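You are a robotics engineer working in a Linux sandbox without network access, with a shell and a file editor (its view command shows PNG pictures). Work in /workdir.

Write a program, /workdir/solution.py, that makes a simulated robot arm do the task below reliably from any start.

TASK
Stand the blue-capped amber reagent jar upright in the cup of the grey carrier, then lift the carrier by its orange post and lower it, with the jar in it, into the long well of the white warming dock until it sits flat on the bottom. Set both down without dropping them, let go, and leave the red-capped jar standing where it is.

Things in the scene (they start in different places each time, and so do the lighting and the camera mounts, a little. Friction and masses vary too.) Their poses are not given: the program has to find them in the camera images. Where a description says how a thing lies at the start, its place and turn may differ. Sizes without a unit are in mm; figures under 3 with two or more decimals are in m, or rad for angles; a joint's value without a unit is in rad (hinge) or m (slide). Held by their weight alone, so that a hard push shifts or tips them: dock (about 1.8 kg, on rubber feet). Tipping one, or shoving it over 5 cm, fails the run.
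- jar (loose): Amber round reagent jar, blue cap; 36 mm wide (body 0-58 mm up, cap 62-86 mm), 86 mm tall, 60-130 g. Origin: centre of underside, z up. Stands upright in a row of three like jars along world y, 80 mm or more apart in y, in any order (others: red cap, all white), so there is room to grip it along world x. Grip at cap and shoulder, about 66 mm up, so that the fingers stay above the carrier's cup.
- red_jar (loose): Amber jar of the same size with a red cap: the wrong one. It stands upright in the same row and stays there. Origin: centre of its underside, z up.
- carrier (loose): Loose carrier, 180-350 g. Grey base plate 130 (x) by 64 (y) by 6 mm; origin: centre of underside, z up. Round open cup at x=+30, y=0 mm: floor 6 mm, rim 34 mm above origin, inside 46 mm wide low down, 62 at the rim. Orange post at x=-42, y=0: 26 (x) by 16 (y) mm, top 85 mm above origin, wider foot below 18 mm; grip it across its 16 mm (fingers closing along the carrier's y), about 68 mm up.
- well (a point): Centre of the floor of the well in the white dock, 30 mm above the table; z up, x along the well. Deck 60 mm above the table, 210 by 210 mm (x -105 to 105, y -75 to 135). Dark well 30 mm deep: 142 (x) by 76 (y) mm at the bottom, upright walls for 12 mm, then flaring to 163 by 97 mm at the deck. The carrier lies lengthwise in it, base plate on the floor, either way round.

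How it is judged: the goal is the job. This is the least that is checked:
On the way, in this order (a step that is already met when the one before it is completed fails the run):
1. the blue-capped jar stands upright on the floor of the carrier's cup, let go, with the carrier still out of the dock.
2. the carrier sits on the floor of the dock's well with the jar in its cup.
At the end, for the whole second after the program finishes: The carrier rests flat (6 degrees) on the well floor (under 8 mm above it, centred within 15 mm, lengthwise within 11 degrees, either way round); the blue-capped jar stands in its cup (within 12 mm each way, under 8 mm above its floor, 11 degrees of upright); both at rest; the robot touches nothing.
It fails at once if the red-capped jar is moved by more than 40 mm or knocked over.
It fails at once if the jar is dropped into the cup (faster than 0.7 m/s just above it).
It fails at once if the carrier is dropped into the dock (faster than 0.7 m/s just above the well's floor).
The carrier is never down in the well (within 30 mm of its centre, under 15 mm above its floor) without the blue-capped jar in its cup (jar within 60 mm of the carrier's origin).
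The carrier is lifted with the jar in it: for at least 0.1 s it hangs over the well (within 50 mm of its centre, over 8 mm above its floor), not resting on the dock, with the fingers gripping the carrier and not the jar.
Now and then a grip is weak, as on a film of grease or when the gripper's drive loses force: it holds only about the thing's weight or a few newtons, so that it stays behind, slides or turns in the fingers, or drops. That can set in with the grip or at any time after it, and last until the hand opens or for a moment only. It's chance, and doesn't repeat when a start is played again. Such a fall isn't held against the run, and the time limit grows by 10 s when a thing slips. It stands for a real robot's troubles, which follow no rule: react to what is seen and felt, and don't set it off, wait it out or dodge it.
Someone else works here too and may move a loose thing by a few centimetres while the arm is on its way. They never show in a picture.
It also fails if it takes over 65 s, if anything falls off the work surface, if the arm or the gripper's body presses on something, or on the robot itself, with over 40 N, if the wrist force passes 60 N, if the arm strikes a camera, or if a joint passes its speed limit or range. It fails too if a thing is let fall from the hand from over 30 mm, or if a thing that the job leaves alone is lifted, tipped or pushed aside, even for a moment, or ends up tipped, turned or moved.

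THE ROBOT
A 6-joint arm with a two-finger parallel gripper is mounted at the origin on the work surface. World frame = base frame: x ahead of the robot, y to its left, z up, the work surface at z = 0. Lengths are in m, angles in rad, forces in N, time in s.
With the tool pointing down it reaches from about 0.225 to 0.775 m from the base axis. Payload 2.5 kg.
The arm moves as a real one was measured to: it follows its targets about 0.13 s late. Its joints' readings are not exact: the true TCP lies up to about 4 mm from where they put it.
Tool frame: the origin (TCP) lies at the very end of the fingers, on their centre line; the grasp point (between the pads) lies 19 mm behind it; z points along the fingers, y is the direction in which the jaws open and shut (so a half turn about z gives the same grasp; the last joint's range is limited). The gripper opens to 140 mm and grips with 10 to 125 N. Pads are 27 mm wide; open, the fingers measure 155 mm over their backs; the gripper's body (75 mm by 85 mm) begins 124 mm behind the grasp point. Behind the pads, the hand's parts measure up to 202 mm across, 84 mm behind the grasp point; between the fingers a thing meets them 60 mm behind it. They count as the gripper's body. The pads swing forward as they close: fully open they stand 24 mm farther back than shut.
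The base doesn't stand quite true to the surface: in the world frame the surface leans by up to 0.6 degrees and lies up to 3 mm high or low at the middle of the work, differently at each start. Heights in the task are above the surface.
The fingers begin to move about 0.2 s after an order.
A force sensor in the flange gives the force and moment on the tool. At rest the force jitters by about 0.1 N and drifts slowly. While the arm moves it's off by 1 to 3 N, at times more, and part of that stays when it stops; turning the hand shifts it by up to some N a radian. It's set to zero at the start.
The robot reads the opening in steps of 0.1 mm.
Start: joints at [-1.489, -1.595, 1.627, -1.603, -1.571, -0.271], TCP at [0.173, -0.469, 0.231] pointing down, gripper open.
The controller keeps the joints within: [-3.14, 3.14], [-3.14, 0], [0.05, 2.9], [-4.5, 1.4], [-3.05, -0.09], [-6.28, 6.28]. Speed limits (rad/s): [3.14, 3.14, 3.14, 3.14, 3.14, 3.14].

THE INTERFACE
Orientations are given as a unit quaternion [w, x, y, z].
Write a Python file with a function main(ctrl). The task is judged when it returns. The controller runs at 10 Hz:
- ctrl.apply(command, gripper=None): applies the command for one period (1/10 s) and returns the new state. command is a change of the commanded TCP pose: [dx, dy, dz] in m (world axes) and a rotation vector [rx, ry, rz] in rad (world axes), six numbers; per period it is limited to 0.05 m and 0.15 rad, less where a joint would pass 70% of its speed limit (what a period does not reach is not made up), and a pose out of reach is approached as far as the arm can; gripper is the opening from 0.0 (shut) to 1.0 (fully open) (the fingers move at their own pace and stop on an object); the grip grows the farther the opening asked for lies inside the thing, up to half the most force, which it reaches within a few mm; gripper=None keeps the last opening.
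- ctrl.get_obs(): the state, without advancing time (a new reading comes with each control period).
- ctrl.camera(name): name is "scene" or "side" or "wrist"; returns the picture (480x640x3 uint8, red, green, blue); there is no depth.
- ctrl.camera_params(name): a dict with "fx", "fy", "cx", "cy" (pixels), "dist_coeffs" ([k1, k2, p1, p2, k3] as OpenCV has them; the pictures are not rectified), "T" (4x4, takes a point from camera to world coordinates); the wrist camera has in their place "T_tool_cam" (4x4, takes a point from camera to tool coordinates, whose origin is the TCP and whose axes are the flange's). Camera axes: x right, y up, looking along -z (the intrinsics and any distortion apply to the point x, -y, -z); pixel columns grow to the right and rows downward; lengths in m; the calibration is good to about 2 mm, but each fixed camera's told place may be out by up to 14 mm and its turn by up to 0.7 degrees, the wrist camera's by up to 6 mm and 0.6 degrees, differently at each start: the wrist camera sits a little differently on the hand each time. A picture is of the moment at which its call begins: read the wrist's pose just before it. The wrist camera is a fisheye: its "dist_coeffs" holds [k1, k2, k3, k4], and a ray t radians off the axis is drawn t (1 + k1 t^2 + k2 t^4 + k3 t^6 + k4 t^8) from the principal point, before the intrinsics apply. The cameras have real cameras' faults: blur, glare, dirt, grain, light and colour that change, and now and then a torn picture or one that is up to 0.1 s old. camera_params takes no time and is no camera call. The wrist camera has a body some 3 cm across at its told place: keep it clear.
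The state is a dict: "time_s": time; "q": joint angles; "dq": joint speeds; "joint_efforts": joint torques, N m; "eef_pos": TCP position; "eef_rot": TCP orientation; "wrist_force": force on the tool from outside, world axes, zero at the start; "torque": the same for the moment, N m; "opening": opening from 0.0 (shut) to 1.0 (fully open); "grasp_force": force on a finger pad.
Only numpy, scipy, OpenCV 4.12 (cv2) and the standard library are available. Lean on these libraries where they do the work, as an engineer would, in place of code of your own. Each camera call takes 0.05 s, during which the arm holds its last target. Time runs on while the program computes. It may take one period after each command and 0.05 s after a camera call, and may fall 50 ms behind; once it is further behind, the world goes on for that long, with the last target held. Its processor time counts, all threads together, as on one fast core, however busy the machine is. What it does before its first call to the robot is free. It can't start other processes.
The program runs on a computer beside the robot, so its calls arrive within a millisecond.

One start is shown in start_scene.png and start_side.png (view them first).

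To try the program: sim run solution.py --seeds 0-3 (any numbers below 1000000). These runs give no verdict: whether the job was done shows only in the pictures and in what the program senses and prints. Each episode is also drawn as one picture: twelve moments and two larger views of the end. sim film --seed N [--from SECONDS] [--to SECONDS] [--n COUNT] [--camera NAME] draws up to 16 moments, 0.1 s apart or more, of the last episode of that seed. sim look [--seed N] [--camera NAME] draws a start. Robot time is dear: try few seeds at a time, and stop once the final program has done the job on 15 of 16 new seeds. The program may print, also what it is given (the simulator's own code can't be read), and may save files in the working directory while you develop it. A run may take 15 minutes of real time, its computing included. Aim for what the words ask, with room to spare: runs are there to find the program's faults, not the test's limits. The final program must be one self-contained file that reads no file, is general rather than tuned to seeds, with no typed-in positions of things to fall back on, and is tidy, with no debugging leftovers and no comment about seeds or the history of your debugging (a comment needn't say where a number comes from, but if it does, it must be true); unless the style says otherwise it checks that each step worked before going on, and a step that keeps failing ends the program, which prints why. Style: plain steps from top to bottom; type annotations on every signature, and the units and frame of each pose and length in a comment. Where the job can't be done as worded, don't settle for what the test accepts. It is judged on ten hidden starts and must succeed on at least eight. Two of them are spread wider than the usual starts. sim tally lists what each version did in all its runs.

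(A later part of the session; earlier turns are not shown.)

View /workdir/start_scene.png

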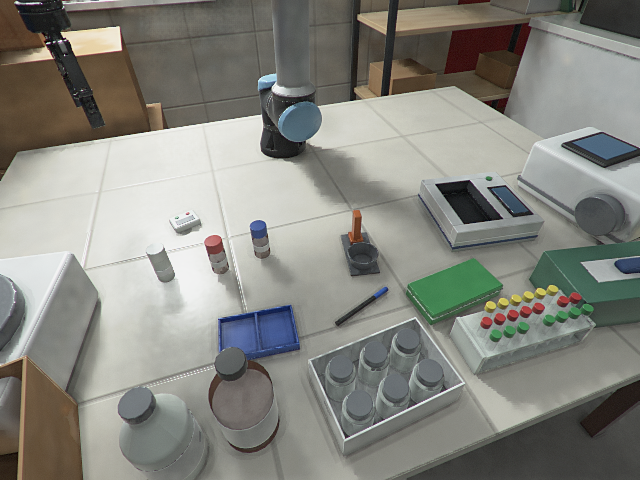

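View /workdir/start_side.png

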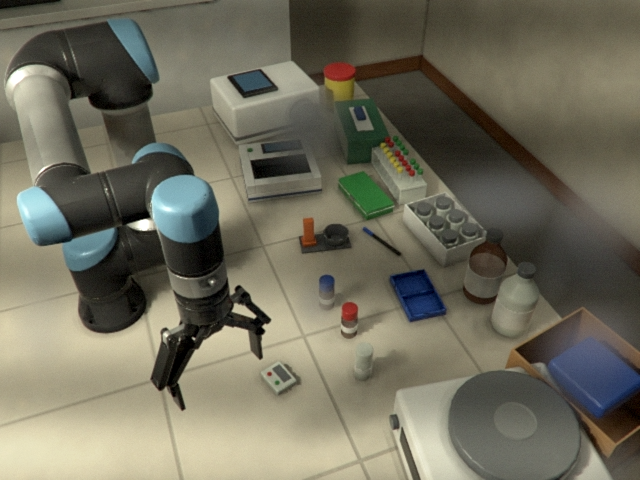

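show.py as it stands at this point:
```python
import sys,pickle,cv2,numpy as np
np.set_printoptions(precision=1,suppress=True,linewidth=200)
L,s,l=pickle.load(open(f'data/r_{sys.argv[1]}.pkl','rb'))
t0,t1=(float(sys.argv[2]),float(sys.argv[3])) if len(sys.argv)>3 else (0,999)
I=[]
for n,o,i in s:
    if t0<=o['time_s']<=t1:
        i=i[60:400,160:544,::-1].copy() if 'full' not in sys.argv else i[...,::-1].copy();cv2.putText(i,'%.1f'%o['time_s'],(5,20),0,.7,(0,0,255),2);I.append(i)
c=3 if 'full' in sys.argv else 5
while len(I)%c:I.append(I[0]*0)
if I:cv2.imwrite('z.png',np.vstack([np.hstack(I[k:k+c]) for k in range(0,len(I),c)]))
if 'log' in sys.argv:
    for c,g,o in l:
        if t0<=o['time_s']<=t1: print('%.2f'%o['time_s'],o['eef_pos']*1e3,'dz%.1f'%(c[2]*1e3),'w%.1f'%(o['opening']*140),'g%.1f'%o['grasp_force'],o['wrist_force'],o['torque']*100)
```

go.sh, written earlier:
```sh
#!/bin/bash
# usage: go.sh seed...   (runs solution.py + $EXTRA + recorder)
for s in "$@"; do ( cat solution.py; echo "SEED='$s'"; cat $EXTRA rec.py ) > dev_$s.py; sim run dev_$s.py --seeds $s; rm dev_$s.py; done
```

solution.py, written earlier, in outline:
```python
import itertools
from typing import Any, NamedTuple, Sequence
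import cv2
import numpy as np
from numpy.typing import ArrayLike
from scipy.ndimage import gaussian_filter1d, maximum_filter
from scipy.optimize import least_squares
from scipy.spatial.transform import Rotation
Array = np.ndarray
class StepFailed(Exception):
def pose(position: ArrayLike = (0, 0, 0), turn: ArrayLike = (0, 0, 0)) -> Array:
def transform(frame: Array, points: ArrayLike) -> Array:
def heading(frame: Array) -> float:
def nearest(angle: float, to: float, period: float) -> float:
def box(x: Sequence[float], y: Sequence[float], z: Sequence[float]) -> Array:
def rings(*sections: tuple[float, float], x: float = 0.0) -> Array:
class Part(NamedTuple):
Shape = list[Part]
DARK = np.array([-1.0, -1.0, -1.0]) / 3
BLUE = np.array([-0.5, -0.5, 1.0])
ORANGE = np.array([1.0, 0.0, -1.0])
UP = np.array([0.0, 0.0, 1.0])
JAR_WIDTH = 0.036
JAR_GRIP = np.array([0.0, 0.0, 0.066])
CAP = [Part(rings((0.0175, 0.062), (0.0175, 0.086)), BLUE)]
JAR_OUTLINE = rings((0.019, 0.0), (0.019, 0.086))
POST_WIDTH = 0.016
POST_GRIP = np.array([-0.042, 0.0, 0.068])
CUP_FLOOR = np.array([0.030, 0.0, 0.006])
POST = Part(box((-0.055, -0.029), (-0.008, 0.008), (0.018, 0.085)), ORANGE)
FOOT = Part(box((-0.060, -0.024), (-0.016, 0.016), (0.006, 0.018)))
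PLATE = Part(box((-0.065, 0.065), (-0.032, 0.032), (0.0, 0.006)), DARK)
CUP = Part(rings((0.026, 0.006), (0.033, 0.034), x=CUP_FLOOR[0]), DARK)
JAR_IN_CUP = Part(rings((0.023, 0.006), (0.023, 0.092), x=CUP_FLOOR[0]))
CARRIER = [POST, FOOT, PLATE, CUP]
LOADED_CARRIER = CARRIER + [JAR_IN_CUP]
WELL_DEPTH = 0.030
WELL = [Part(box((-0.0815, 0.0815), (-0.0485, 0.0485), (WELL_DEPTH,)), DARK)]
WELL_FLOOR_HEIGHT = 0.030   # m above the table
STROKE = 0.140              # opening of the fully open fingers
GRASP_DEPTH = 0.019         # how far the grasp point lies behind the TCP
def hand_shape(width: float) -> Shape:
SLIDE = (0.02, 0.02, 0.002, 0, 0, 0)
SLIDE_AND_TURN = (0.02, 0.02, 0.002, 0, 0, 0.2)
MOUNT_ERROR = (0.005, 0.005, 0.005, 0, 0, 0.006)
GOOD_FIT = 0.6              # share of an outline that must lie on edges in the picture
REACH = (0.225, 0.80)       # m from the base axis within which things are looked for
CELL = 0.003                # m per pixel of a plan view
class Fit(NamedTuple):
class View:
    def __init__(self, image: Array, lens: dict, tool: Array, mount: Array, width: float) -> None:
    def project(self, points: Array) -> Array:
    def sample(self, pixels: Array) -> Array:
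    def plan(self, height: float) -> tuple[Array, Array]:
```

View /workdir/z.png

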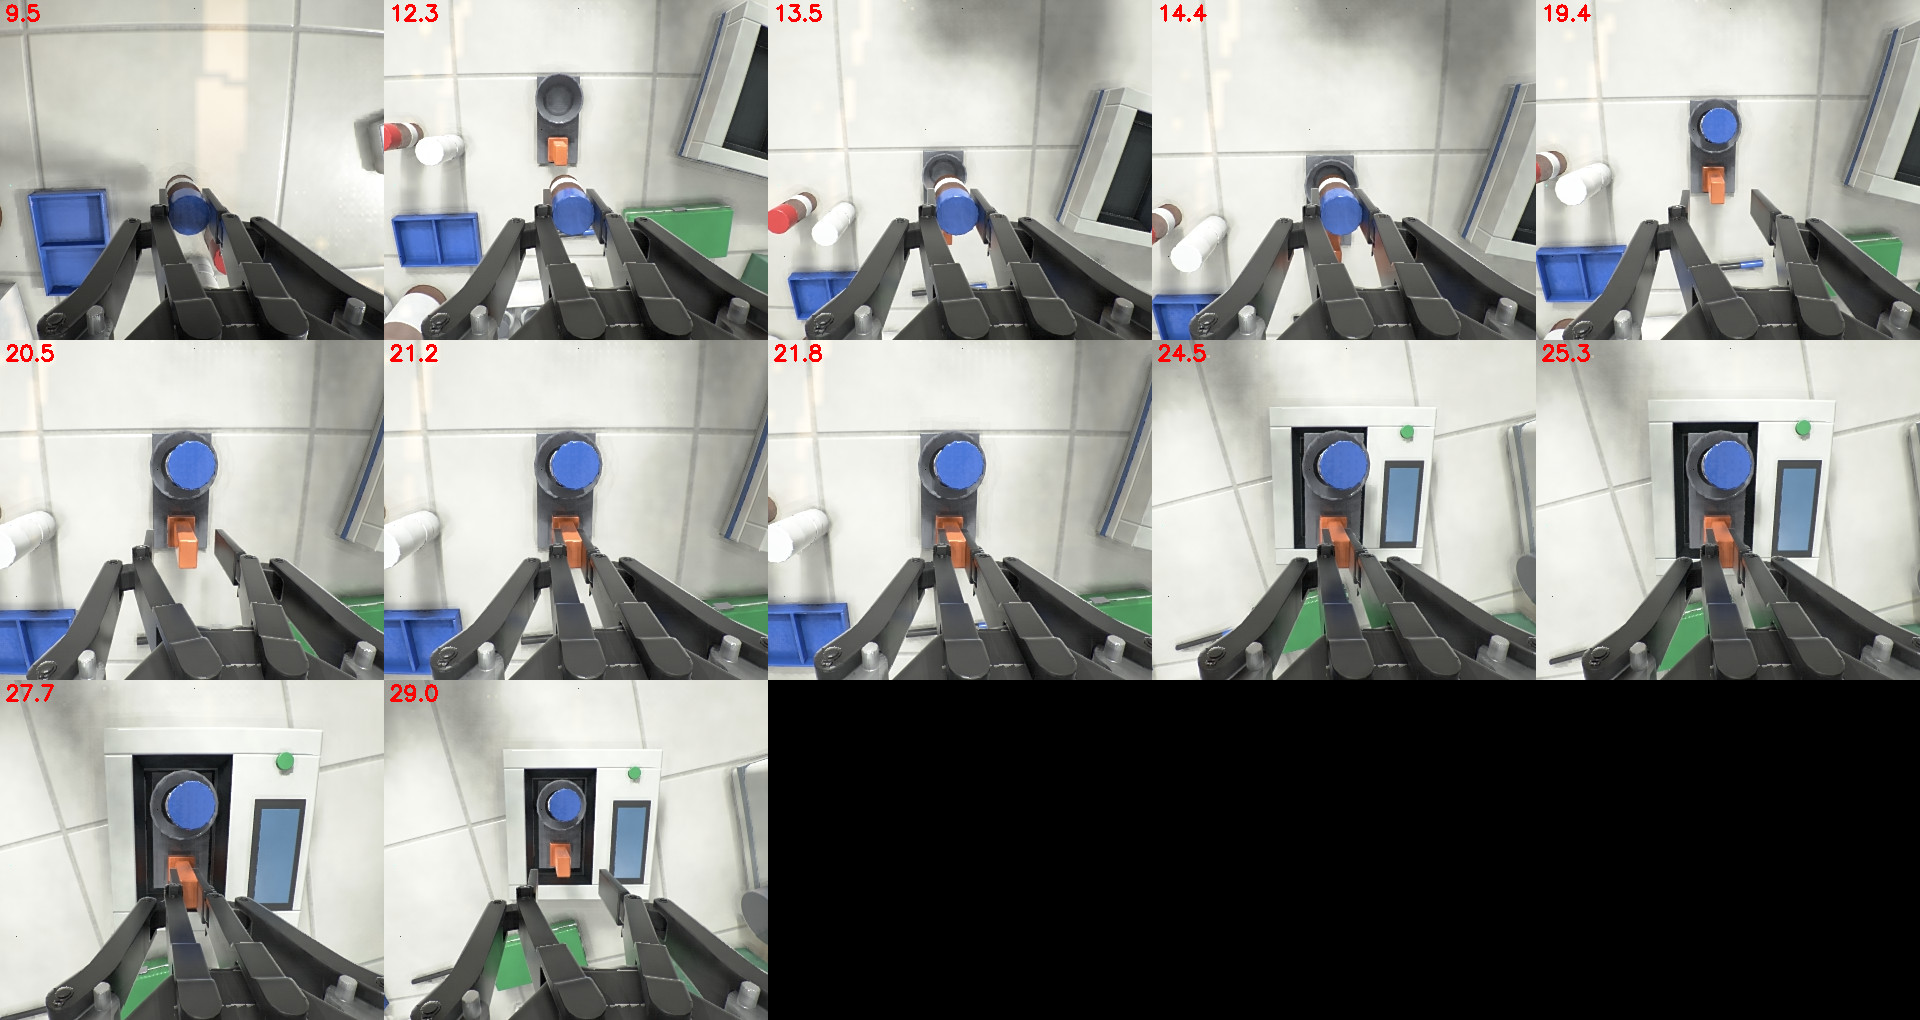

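```bash
cd /workdir; cat > gf.py <<'E'
import sys,pickle
for s in sys.argv[1:]:
    L,_,l=pickle.load(open(f'data/r_{s}.pkl','rb'));p=0;out=[]
    for c,g,o in l:
        if abs(o['grasp_force']-p)>3: p=o['grasp_force'];out.append('%.1fs:%.0fN w%.1f z%.0f'%(o['time_s'],p,o['opening']*140,o['eef_pos'][2]*1e3))
    print(s,' | '.join(out))
E
./go.sh 2 3 5 6 8 9 10 11 | grep -E "^seed.*(ran|fail|end)|peaks|False|Error"; python3 gf.py 1 2 3 4 5 6 7 8 9 10 11; python3 show.py 7 0 99
```

View /workdir/z.png

```text
seed 2: ran (27.89 s, 0.59 s of it while the program computed)
  peaks (forces smoothed over 0.04 s; joint_speed as a share of its limit): {'wrist_N': 17.96, 'joint_speed': 0.59}; upsets: ['jar was moved 19 mm at 5.7 s']
    False True [0.5318 0.1249 0.0549]
    False True [0.5045 0.3329 0.0819]
seed 3: ran (29.02 s, 0.82 s of it while the program computed)
  peaks (forces smoothed over 0.04 s; joint_speed as a share of its limit): {'wrist_N': 10.44, 'joint_speed': 0.35}; upsets: ['jar was moved 25 mm at 5.7 s']
    False True [0.5612 0.0183 0.0553]
    False True [0.4987 0.3405 0.081 ]
seed 5: ran (33.27 s, 0.77 s of it while the program computed)
  peaks (forces smoothed over 0.04 s; joint_speed as a share of its limit): {'wrist_N': 4.58, 'joint_speed': 0.48}
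    False False [ 0.4518 -0.0248  0.04  ]
    False False [0.4613 0.2256 0.06  ]
seed 6: ran (30.77 s, 0.72 s of it while the program computed)
  peaks (forces smoothed over 0.04 s; joint_speed as a share of its limit): {'wrist_N': 14.33, 'joint_speed': 0.53}
    False True [0.5167 0.0489 0.0536]
    False True [0.4924 0.2367 0.0805]
seed 8: ran (28.02 s, 0.82 s of it while the program computed)
  peaks (forces smoothed over 0.04 s; joint_speed as a share of its limit): {'wrist_N': 20.52, 'joint_speed': 0.63}; upsets: ['jar was moved 16 mm at 5.8 s']
    False True [0.4865 0.0489 0.0528]
    False True [0.3926 0.2564 0.0795]
seed 9: ran (30.55 s, 0.65 s of it while the program computed)
  peaks (forces smoothed over 0.04 s; joint_speed as a share of its limit): {'wrist_N': 12.82, 'joint_speed': 0.56}; upsets: ['jar was moved 22 mm at 6.2 s']
    False True [0.6018 0.0333 0.0506]
    False True [0.4681 0.3197 0.0791]
seed 10: ran (29.97 s, 0.87 s of it while the program computed)
  peaks (forces smoothed over 0.04 s; joint_speed as a share of its limit): {'wrist_N': 12.91, 'joint_speed': 0.35}
    False True [0.5771 0.0203 0.0542]
    False True [0.5079 0.3013 0.0806]
seed 11: ran (28.42 s, 1.02 s of it while the program computed)
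  peaks (forces smoothed over 0.04 s; joint_speed as a share of its limit): {'wrist_N': 18.86, 'joint_speed': 0.54}
    False True [ 0.4908 -0.0142  0.0528]
    False True [0.5395 0.2534 0.079 ]
1 8.2s:61N w33.7 z47 | 15.4s:0N w56.1 z53 | 18.4s:62N w14.2 z49 | 26.3s:0N w36.6 z79
2 8.3s:62N w33.6 z47 | 15.8s:0N w56.0 z55 | 18.7s:62N w14.2 z49 | 25.5s:0N w36.6 z82
3 8.6s:62N w33.5 z47 | 16.6s:0N w55.9 z55 | 19.6s:62N w14.0 z49 | 26.7s:0N w36.4 z81
4 8.8s:62N w33.9 z47 | 9.0s:20N w35.2 z47 | 17.5s:62N w34.3 z45 | 17.9s:0N w56.7 z45 | 21.0s:62N w14.4 z49 | 28.0s:0N w36.7 z79
5 9.0s:62N w33.5 z47 | 9.3s:6N w35.7 z47 | 10.2s:0N w1.5 z103 | 22.1s:63N w14.1 z49 | 22.4s:13N w15.6 z49 | 22.7s:9N w15.6 z62 | 22.8s:12N w15.4 z64 | 23.4s:0N w0.1 z104
6 9.8s:62N w33.9 z47 | 18.7s:0N w56.2 z54 | 21.7s:62N w14.4 z49 | 28.4s:0N w36.7 z80
7 9.2s:62N w33.6 z47 | 18.6s:0N w56.0 z56 | 21.6s:63N w14.2 z49 | 28.1s:0N w36.6 z81
8 8.4s:62N w33.7 z47 | 15.5s:0N w56.1 z53 | 18.5s:62N w14.1 z49 | 25.7s:0N w36.6 z80
9 8.9s:62N w33.7 z47 | 17.9s:0N w56.1 z51 | 20.9s:62N w14.1 z49 | 28.2s:0N w36.5 z79
10 8.9s:62N w33.7 z47 | 17.7s:0N w56.1 z54 | 20.8s:62N w14.4 z49 | 27.6s:0N w36.7 z81
11 8.4s:62N w33.6 z47 | 16.2s:0N w56.0 z53 | 19.3s:61N w14.0 z49 | 26.1s:0N w36.4 z79
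```

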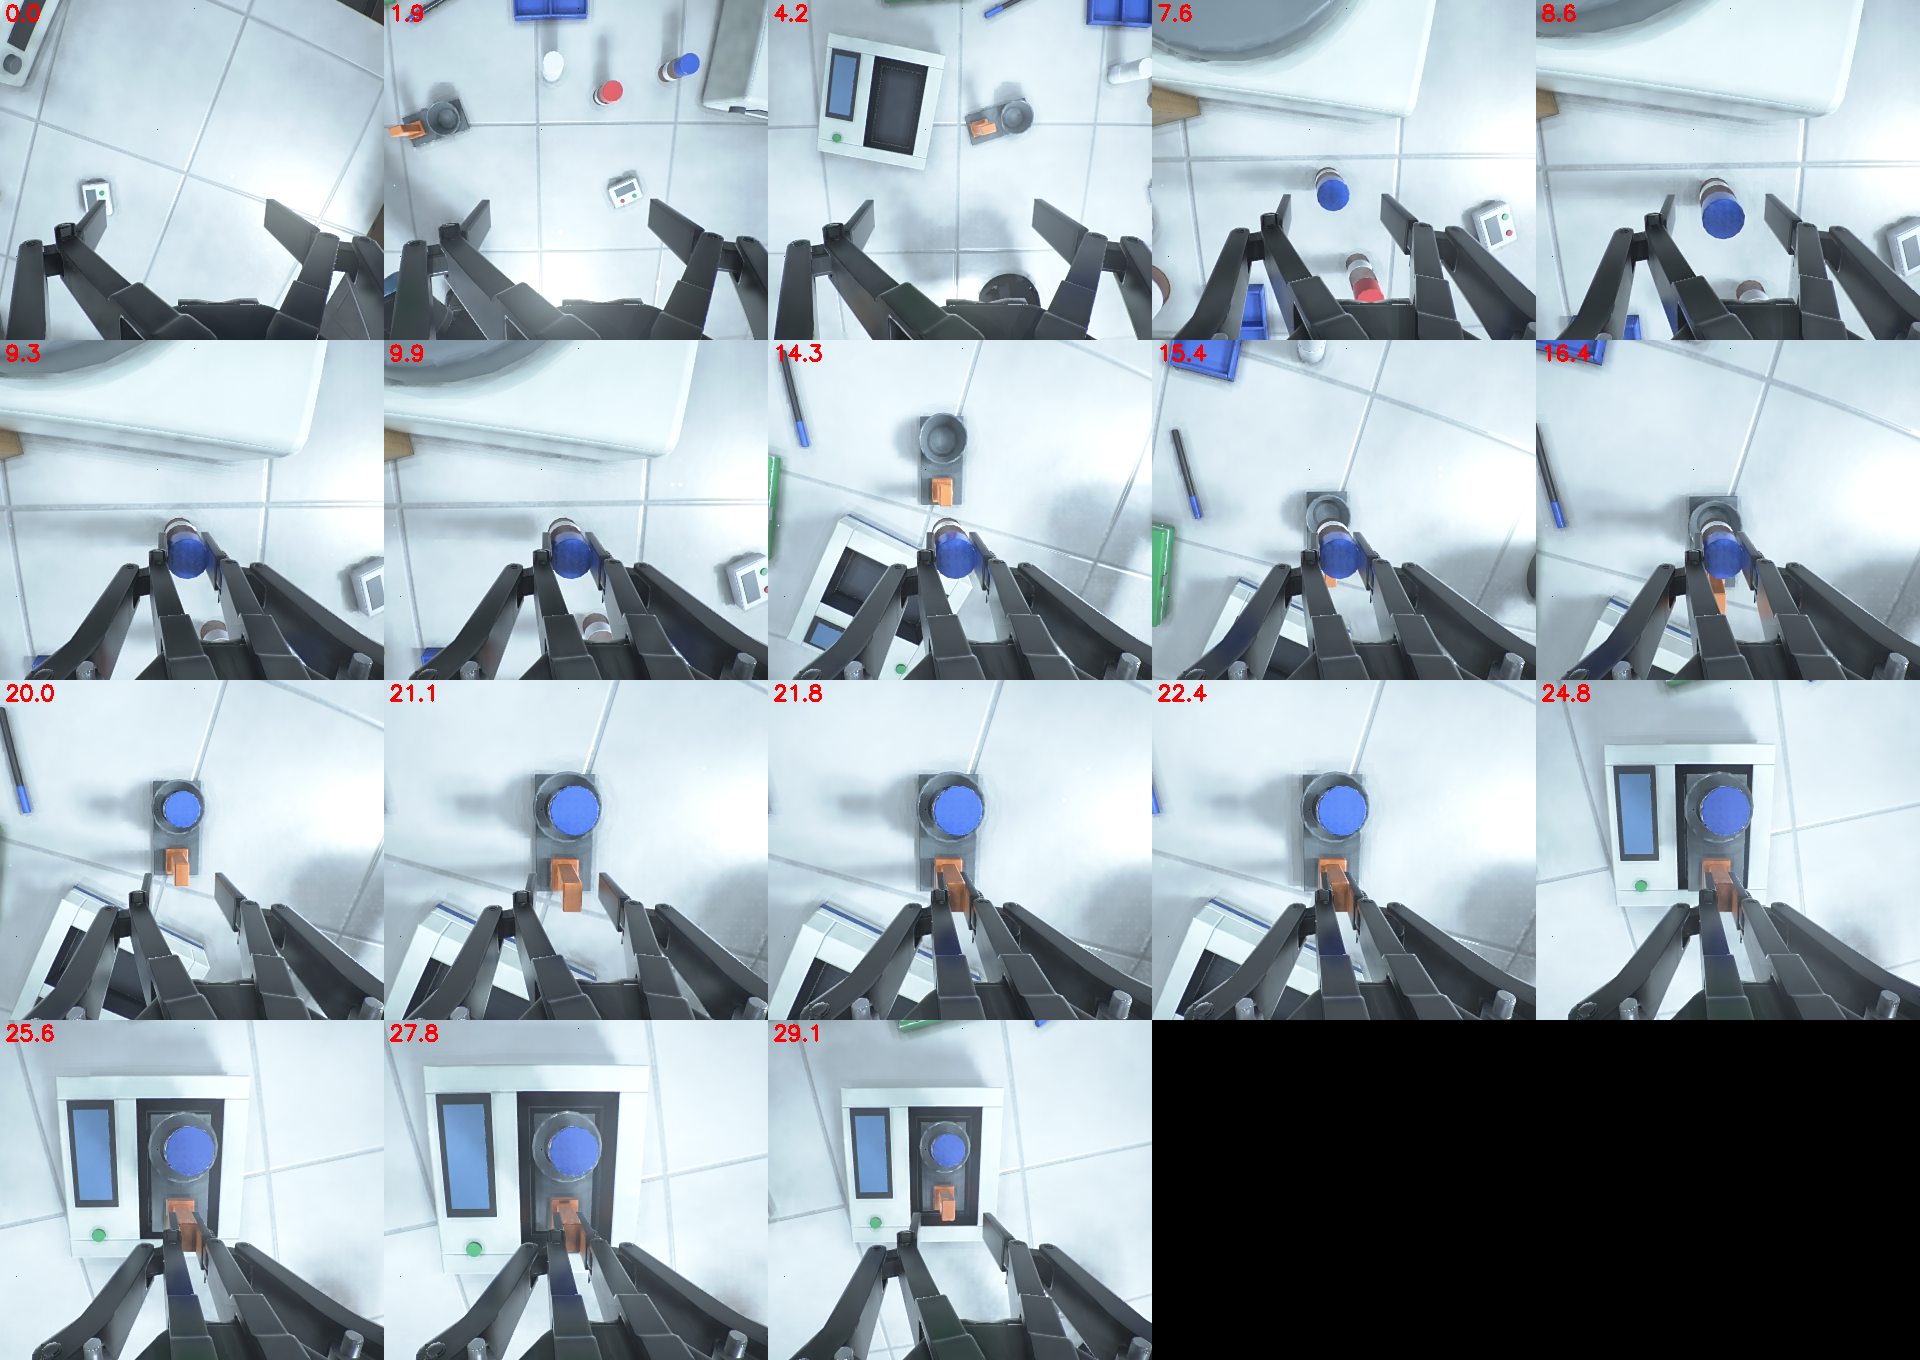

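```bash
cd /workdir; python3 show.py 5 8.8 10.4 log;  python3 show.py 5 21.9 23.6 log; python3 show.py 5 8 24; cp z.png z2.png
cat > lib.py <<'E'
from solution import *
import solution as S, pickle,glob,time
np.set_printoptions(precision=1,suppress=True,linewidth=200)
def load(seed):
    if isinstance(seed,str) and seed.startswith('data/s_'):
        L,s,l=pickle.load(open(seed,'rb'));L=L['wrist'];s=[x for x in s if x[0]=='wrist']
    else: L,s,l=pickle.load(open(f'data/r_{seed}.pkl','rb'))
    mount=L['T_tool_cam']@np.diag([1,-1,-1,1]);V=[]
    for k,(n,o,I) in enumerate(s):
        v=View(I,L,pose(o['eef_pos'],Rotation.from_quat(o['eef_rot'],scalar_first=True).as_rotvec()),mount,o['opening']*.14);v.t=o['time_s']
        if k==0:
            v.hidden=[];h=fit(v,hand_shape(.14),v.tool,MOUNT_ERROR,(12,8,4,2));mount=np.linalg.inv(h.pose)@v.camera
        V.append(v)
    return V
def draw(v,shape,T,s=3,R=64,txt=''):
    p=outline(v,shape,T)[0];a=v.project(transform(T,np.vstack([x.points for x in shape])));c=np.round((a.min(0)+a.max(0))/2)-R
    I=cv2.warpAffine(v.image[...,::-1].astype(np.uint8),np.array([[s,0,-s*c[0]],[0,s,-s*c[1]]],float),(2*R*s,2*R*s),flags=cv2.INTER_CUBIC)
    for h in v.hidden: cv2.polylines(I,[cv2.convexHull(((v.project(h)-c)*s).astype(np.int32))],True,(0,255,255))
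    if len(p):
      for x in (v.project(transform(T,p))-c)*s: cv2.circle(I,tuple(np.round(x).astype(int)),1,(0,255,0),-1)
    cv2.putText(I,txt,(5,20),0,.6,(0,0,255),2)
    return I
def sheet(I,c=5,f='z.png'):
    I=list(I)
    while len(I)%c:I.append(I[0]*0)
    cv2.imwrite(f,np.vstack([np.hstack(I[k:k+c]) for k in range(0,len(I),c)]))
E
cat > t3.py <<'E'
from lib import *
I=[]
for s in (7,4,5,10):
    V=load(s)
    for k in (5,6):
        v=V[k];g=v.tool@pose((0,0,.047),(np.pi,0,0));f=fit(v,CAP,g,(.003,.001,.02,0,0,0),(4,2));I.append(draw(v,CAP,f.pose,txt='%s %.2f'%(((np.linalg.inv(g)@f.pose)[:3,3]*1e3),f.quality)))
    v=V[7];f=find_carrier(v,CARRIER);I.append(draw(v,CARRIER,f.pose,txt='%.2f'%f.quality))
    for k in (11,13):
        v=V[k];g=v.tool@pose((0.042,0,.049),(np.pi,0,0));f=fit(v,LOADED_CARRIER,g,(.005,.003,.01,0,.1,.03));I.append(draw(v,LOADED_CARRIER,f.pose,2,96,txt='%s %.2f'%(((np.linalg.inv(g)@f.pose)[:3,3]*1e3),f.quality)))
sheet(I)
E
python3 t3.py
```

View /workdir/z.png

```text
8.82 [ 467.6 -412.2   47. ] dz0.0 w62.7 g0.0 [ 1.6 -0.3  0.5] [ -0.  -11.8  -3.7]
8.92 [ 467.6 -412.2   47. ] dz0.0 w37.6 g0.0 [ 1.6 -0.2  0.5] [  0.3 -10.9  -3.9]
9.02 [ 467.8 -412.4   47.3] dz0.0 w33.5 g62.2 [ 1.3 -0.6  3. ] [ -9.6 -11.6  -4.2]
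9.12 [ 467.8 -412.4   47.3] dz0.0 w33.5 g62.3 [1.3 0.5 3. ] [  3.9 -15.5  -3.1]
9.27 [ 467.6 -412.1   47.4] dz3.7 w35.7 g6.4 [1.7 0.1 0. ] [  3.4 -15.4  -4.4]
9.37 [ 467.6 -412.    50.4] dz7.5 w35.7 g5.8 [ 1.2 -0.2 -0.7] [-5.3 -9.9 -6.6]
9.47 [ 467.6 -412.1   56. ] dz3.8 w35.7 g5.2 [ 0.9 -0.2 -1.2] [-3.9 -3.9 -4.3]
9.57 [ 467.7 -412.2   60.2] dz0.0 w35.7 g4.8 [ 1.1 -0.5 -0.3] [-3.7 -4.7 -4.4]
9.67 [ 467.7 -412.2   61.6] dz0.0 w35.7 g4.6 [ 1.6 -0.1 -0.1] [  1.  -10.5  -2.9]
9.77 [ 467.7 -412.1   61.9] dz0.0 w35.6 g5.8 [ 1.7 -0.1 -0.5] [  0.1 -13.7  -2.6]
9.92 [ 467.5 -412.1   62.7] dz6.2 w35.6 g5.8 [ 1.8  0.2 -1.5] [ -1.2 -12.9  -6.6]
10.02 [ 467.4 -411.9   68.2] dz17.0 w35.5 g5.8 [ 1.5 -0.9 -1.5] [ -5.5 -12.8  -7.7]
10.12 [ 467.5 -412.    82.1] dz23.2 w35.0 g5.8 [ 1.9  0.4 -1.9] [-0.1 -4.8 -2.7]
10.22 [ 467.7 -412.3  102.7] dz23.2 w1.5 g0.0 [ 2.4 -0.2 -1.1] [ -4.4 -10.8  -5.6]
10.32 [ 467.9 -412.6  124.8] dz17.0 w0.0 g0.0 [0.6 0.9 0.1] [-4.4 -7.5 -4.6]
21.97 [523.6 -21.7  49. ] dz0.0 w37.6 g0.0 [ 4.  -2.4  0.6] [-14.2 -27.    8.7]
22.07 [523.7 -21.9  49.1] dz0.0 w14.1 g62.6 [ 2.6 -2.9  6.7] [30.9 17.7 -2.3]
22.17 [523.8 -21.7  49.2] dz0.0 w14.1 g62.2 [ 3.7 -1.9  3.5] [  3.4 -21.3   6.1]
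22.27 [523.8 -21.8  49.2] dz0.0 w14.1 g62.0 [ 3.8 -2.4  3.1] [-11.4 -26.8  11.2]
22.42 [523.5 -21.7  49.5] dz3.7 w15.6 g13.4 [ 4.  -2.  -0.3] [ -4.2 -29.4   4.6]
22.52 [523.4 -21.6  52.4] dz7.5 w15.6 g12.2 [ 2.9 -3.2 -2.1] [ -4.4 -16.7   2.5]
22.62 [523.6 -21.7  58. ] dz3.8 w15.6 g10.5 [ 2.9 -1.8 -0.5] [  6.8 -18.9   3.7]
22.72 [523.7 -21.7  62.2] dz0.0 w15.6 g9.4 [ 3.4 -2.  -0.6] [  6.9 -19.4   3.4]
22.82 [523.6 -21.6  63.5] dz0.0 w15.4 g12.5 [ 3.2 -1.8 -1.2] [  2.6 -22.4   3.3]
22.92 [523.6 -21.7  63.8] dz0.0 w15.4 g12.5 [ 3.6 -2.1 -1.4] [ -0.6 -26.8   3.3]
23.07 [523.4 -21.6  64.6] dz6.1 w15.4 g12.5 [ 3.8 -2.6 -3. ] [ -5.9 -18.5   2.6]
23.17 [523.3 -21.7  70.1] dz16.7 w15.4 g12.5 [ 2.2 -2.6 -2.6] [-15.8 -18.2   4.8]
23.27 [523.4 -21.8  83.7] dz22.7 w15.0 g12.4 [ 1.2 -1.9 -2.7] [ -8.  -17.2   4.7]
23.37 [523.8 -21.8 103.8] dz22.7 w0.1 g0.0 [ 2.7 -3.9 -0.4] [-16.3 -18.7   2. ]
23.47 [524.1 -21.9 125.4] dz16.7 w0.0 g0.0 [ 3.8 -1.8  0.8] [-12.4 -20.1   4.4]
23.57 [524.1 -21.9 142.5] dz6.1 w0.0 g0.0 [ 2.1 -2.2  0.3] [-10.6 -18.5   5.6]
```

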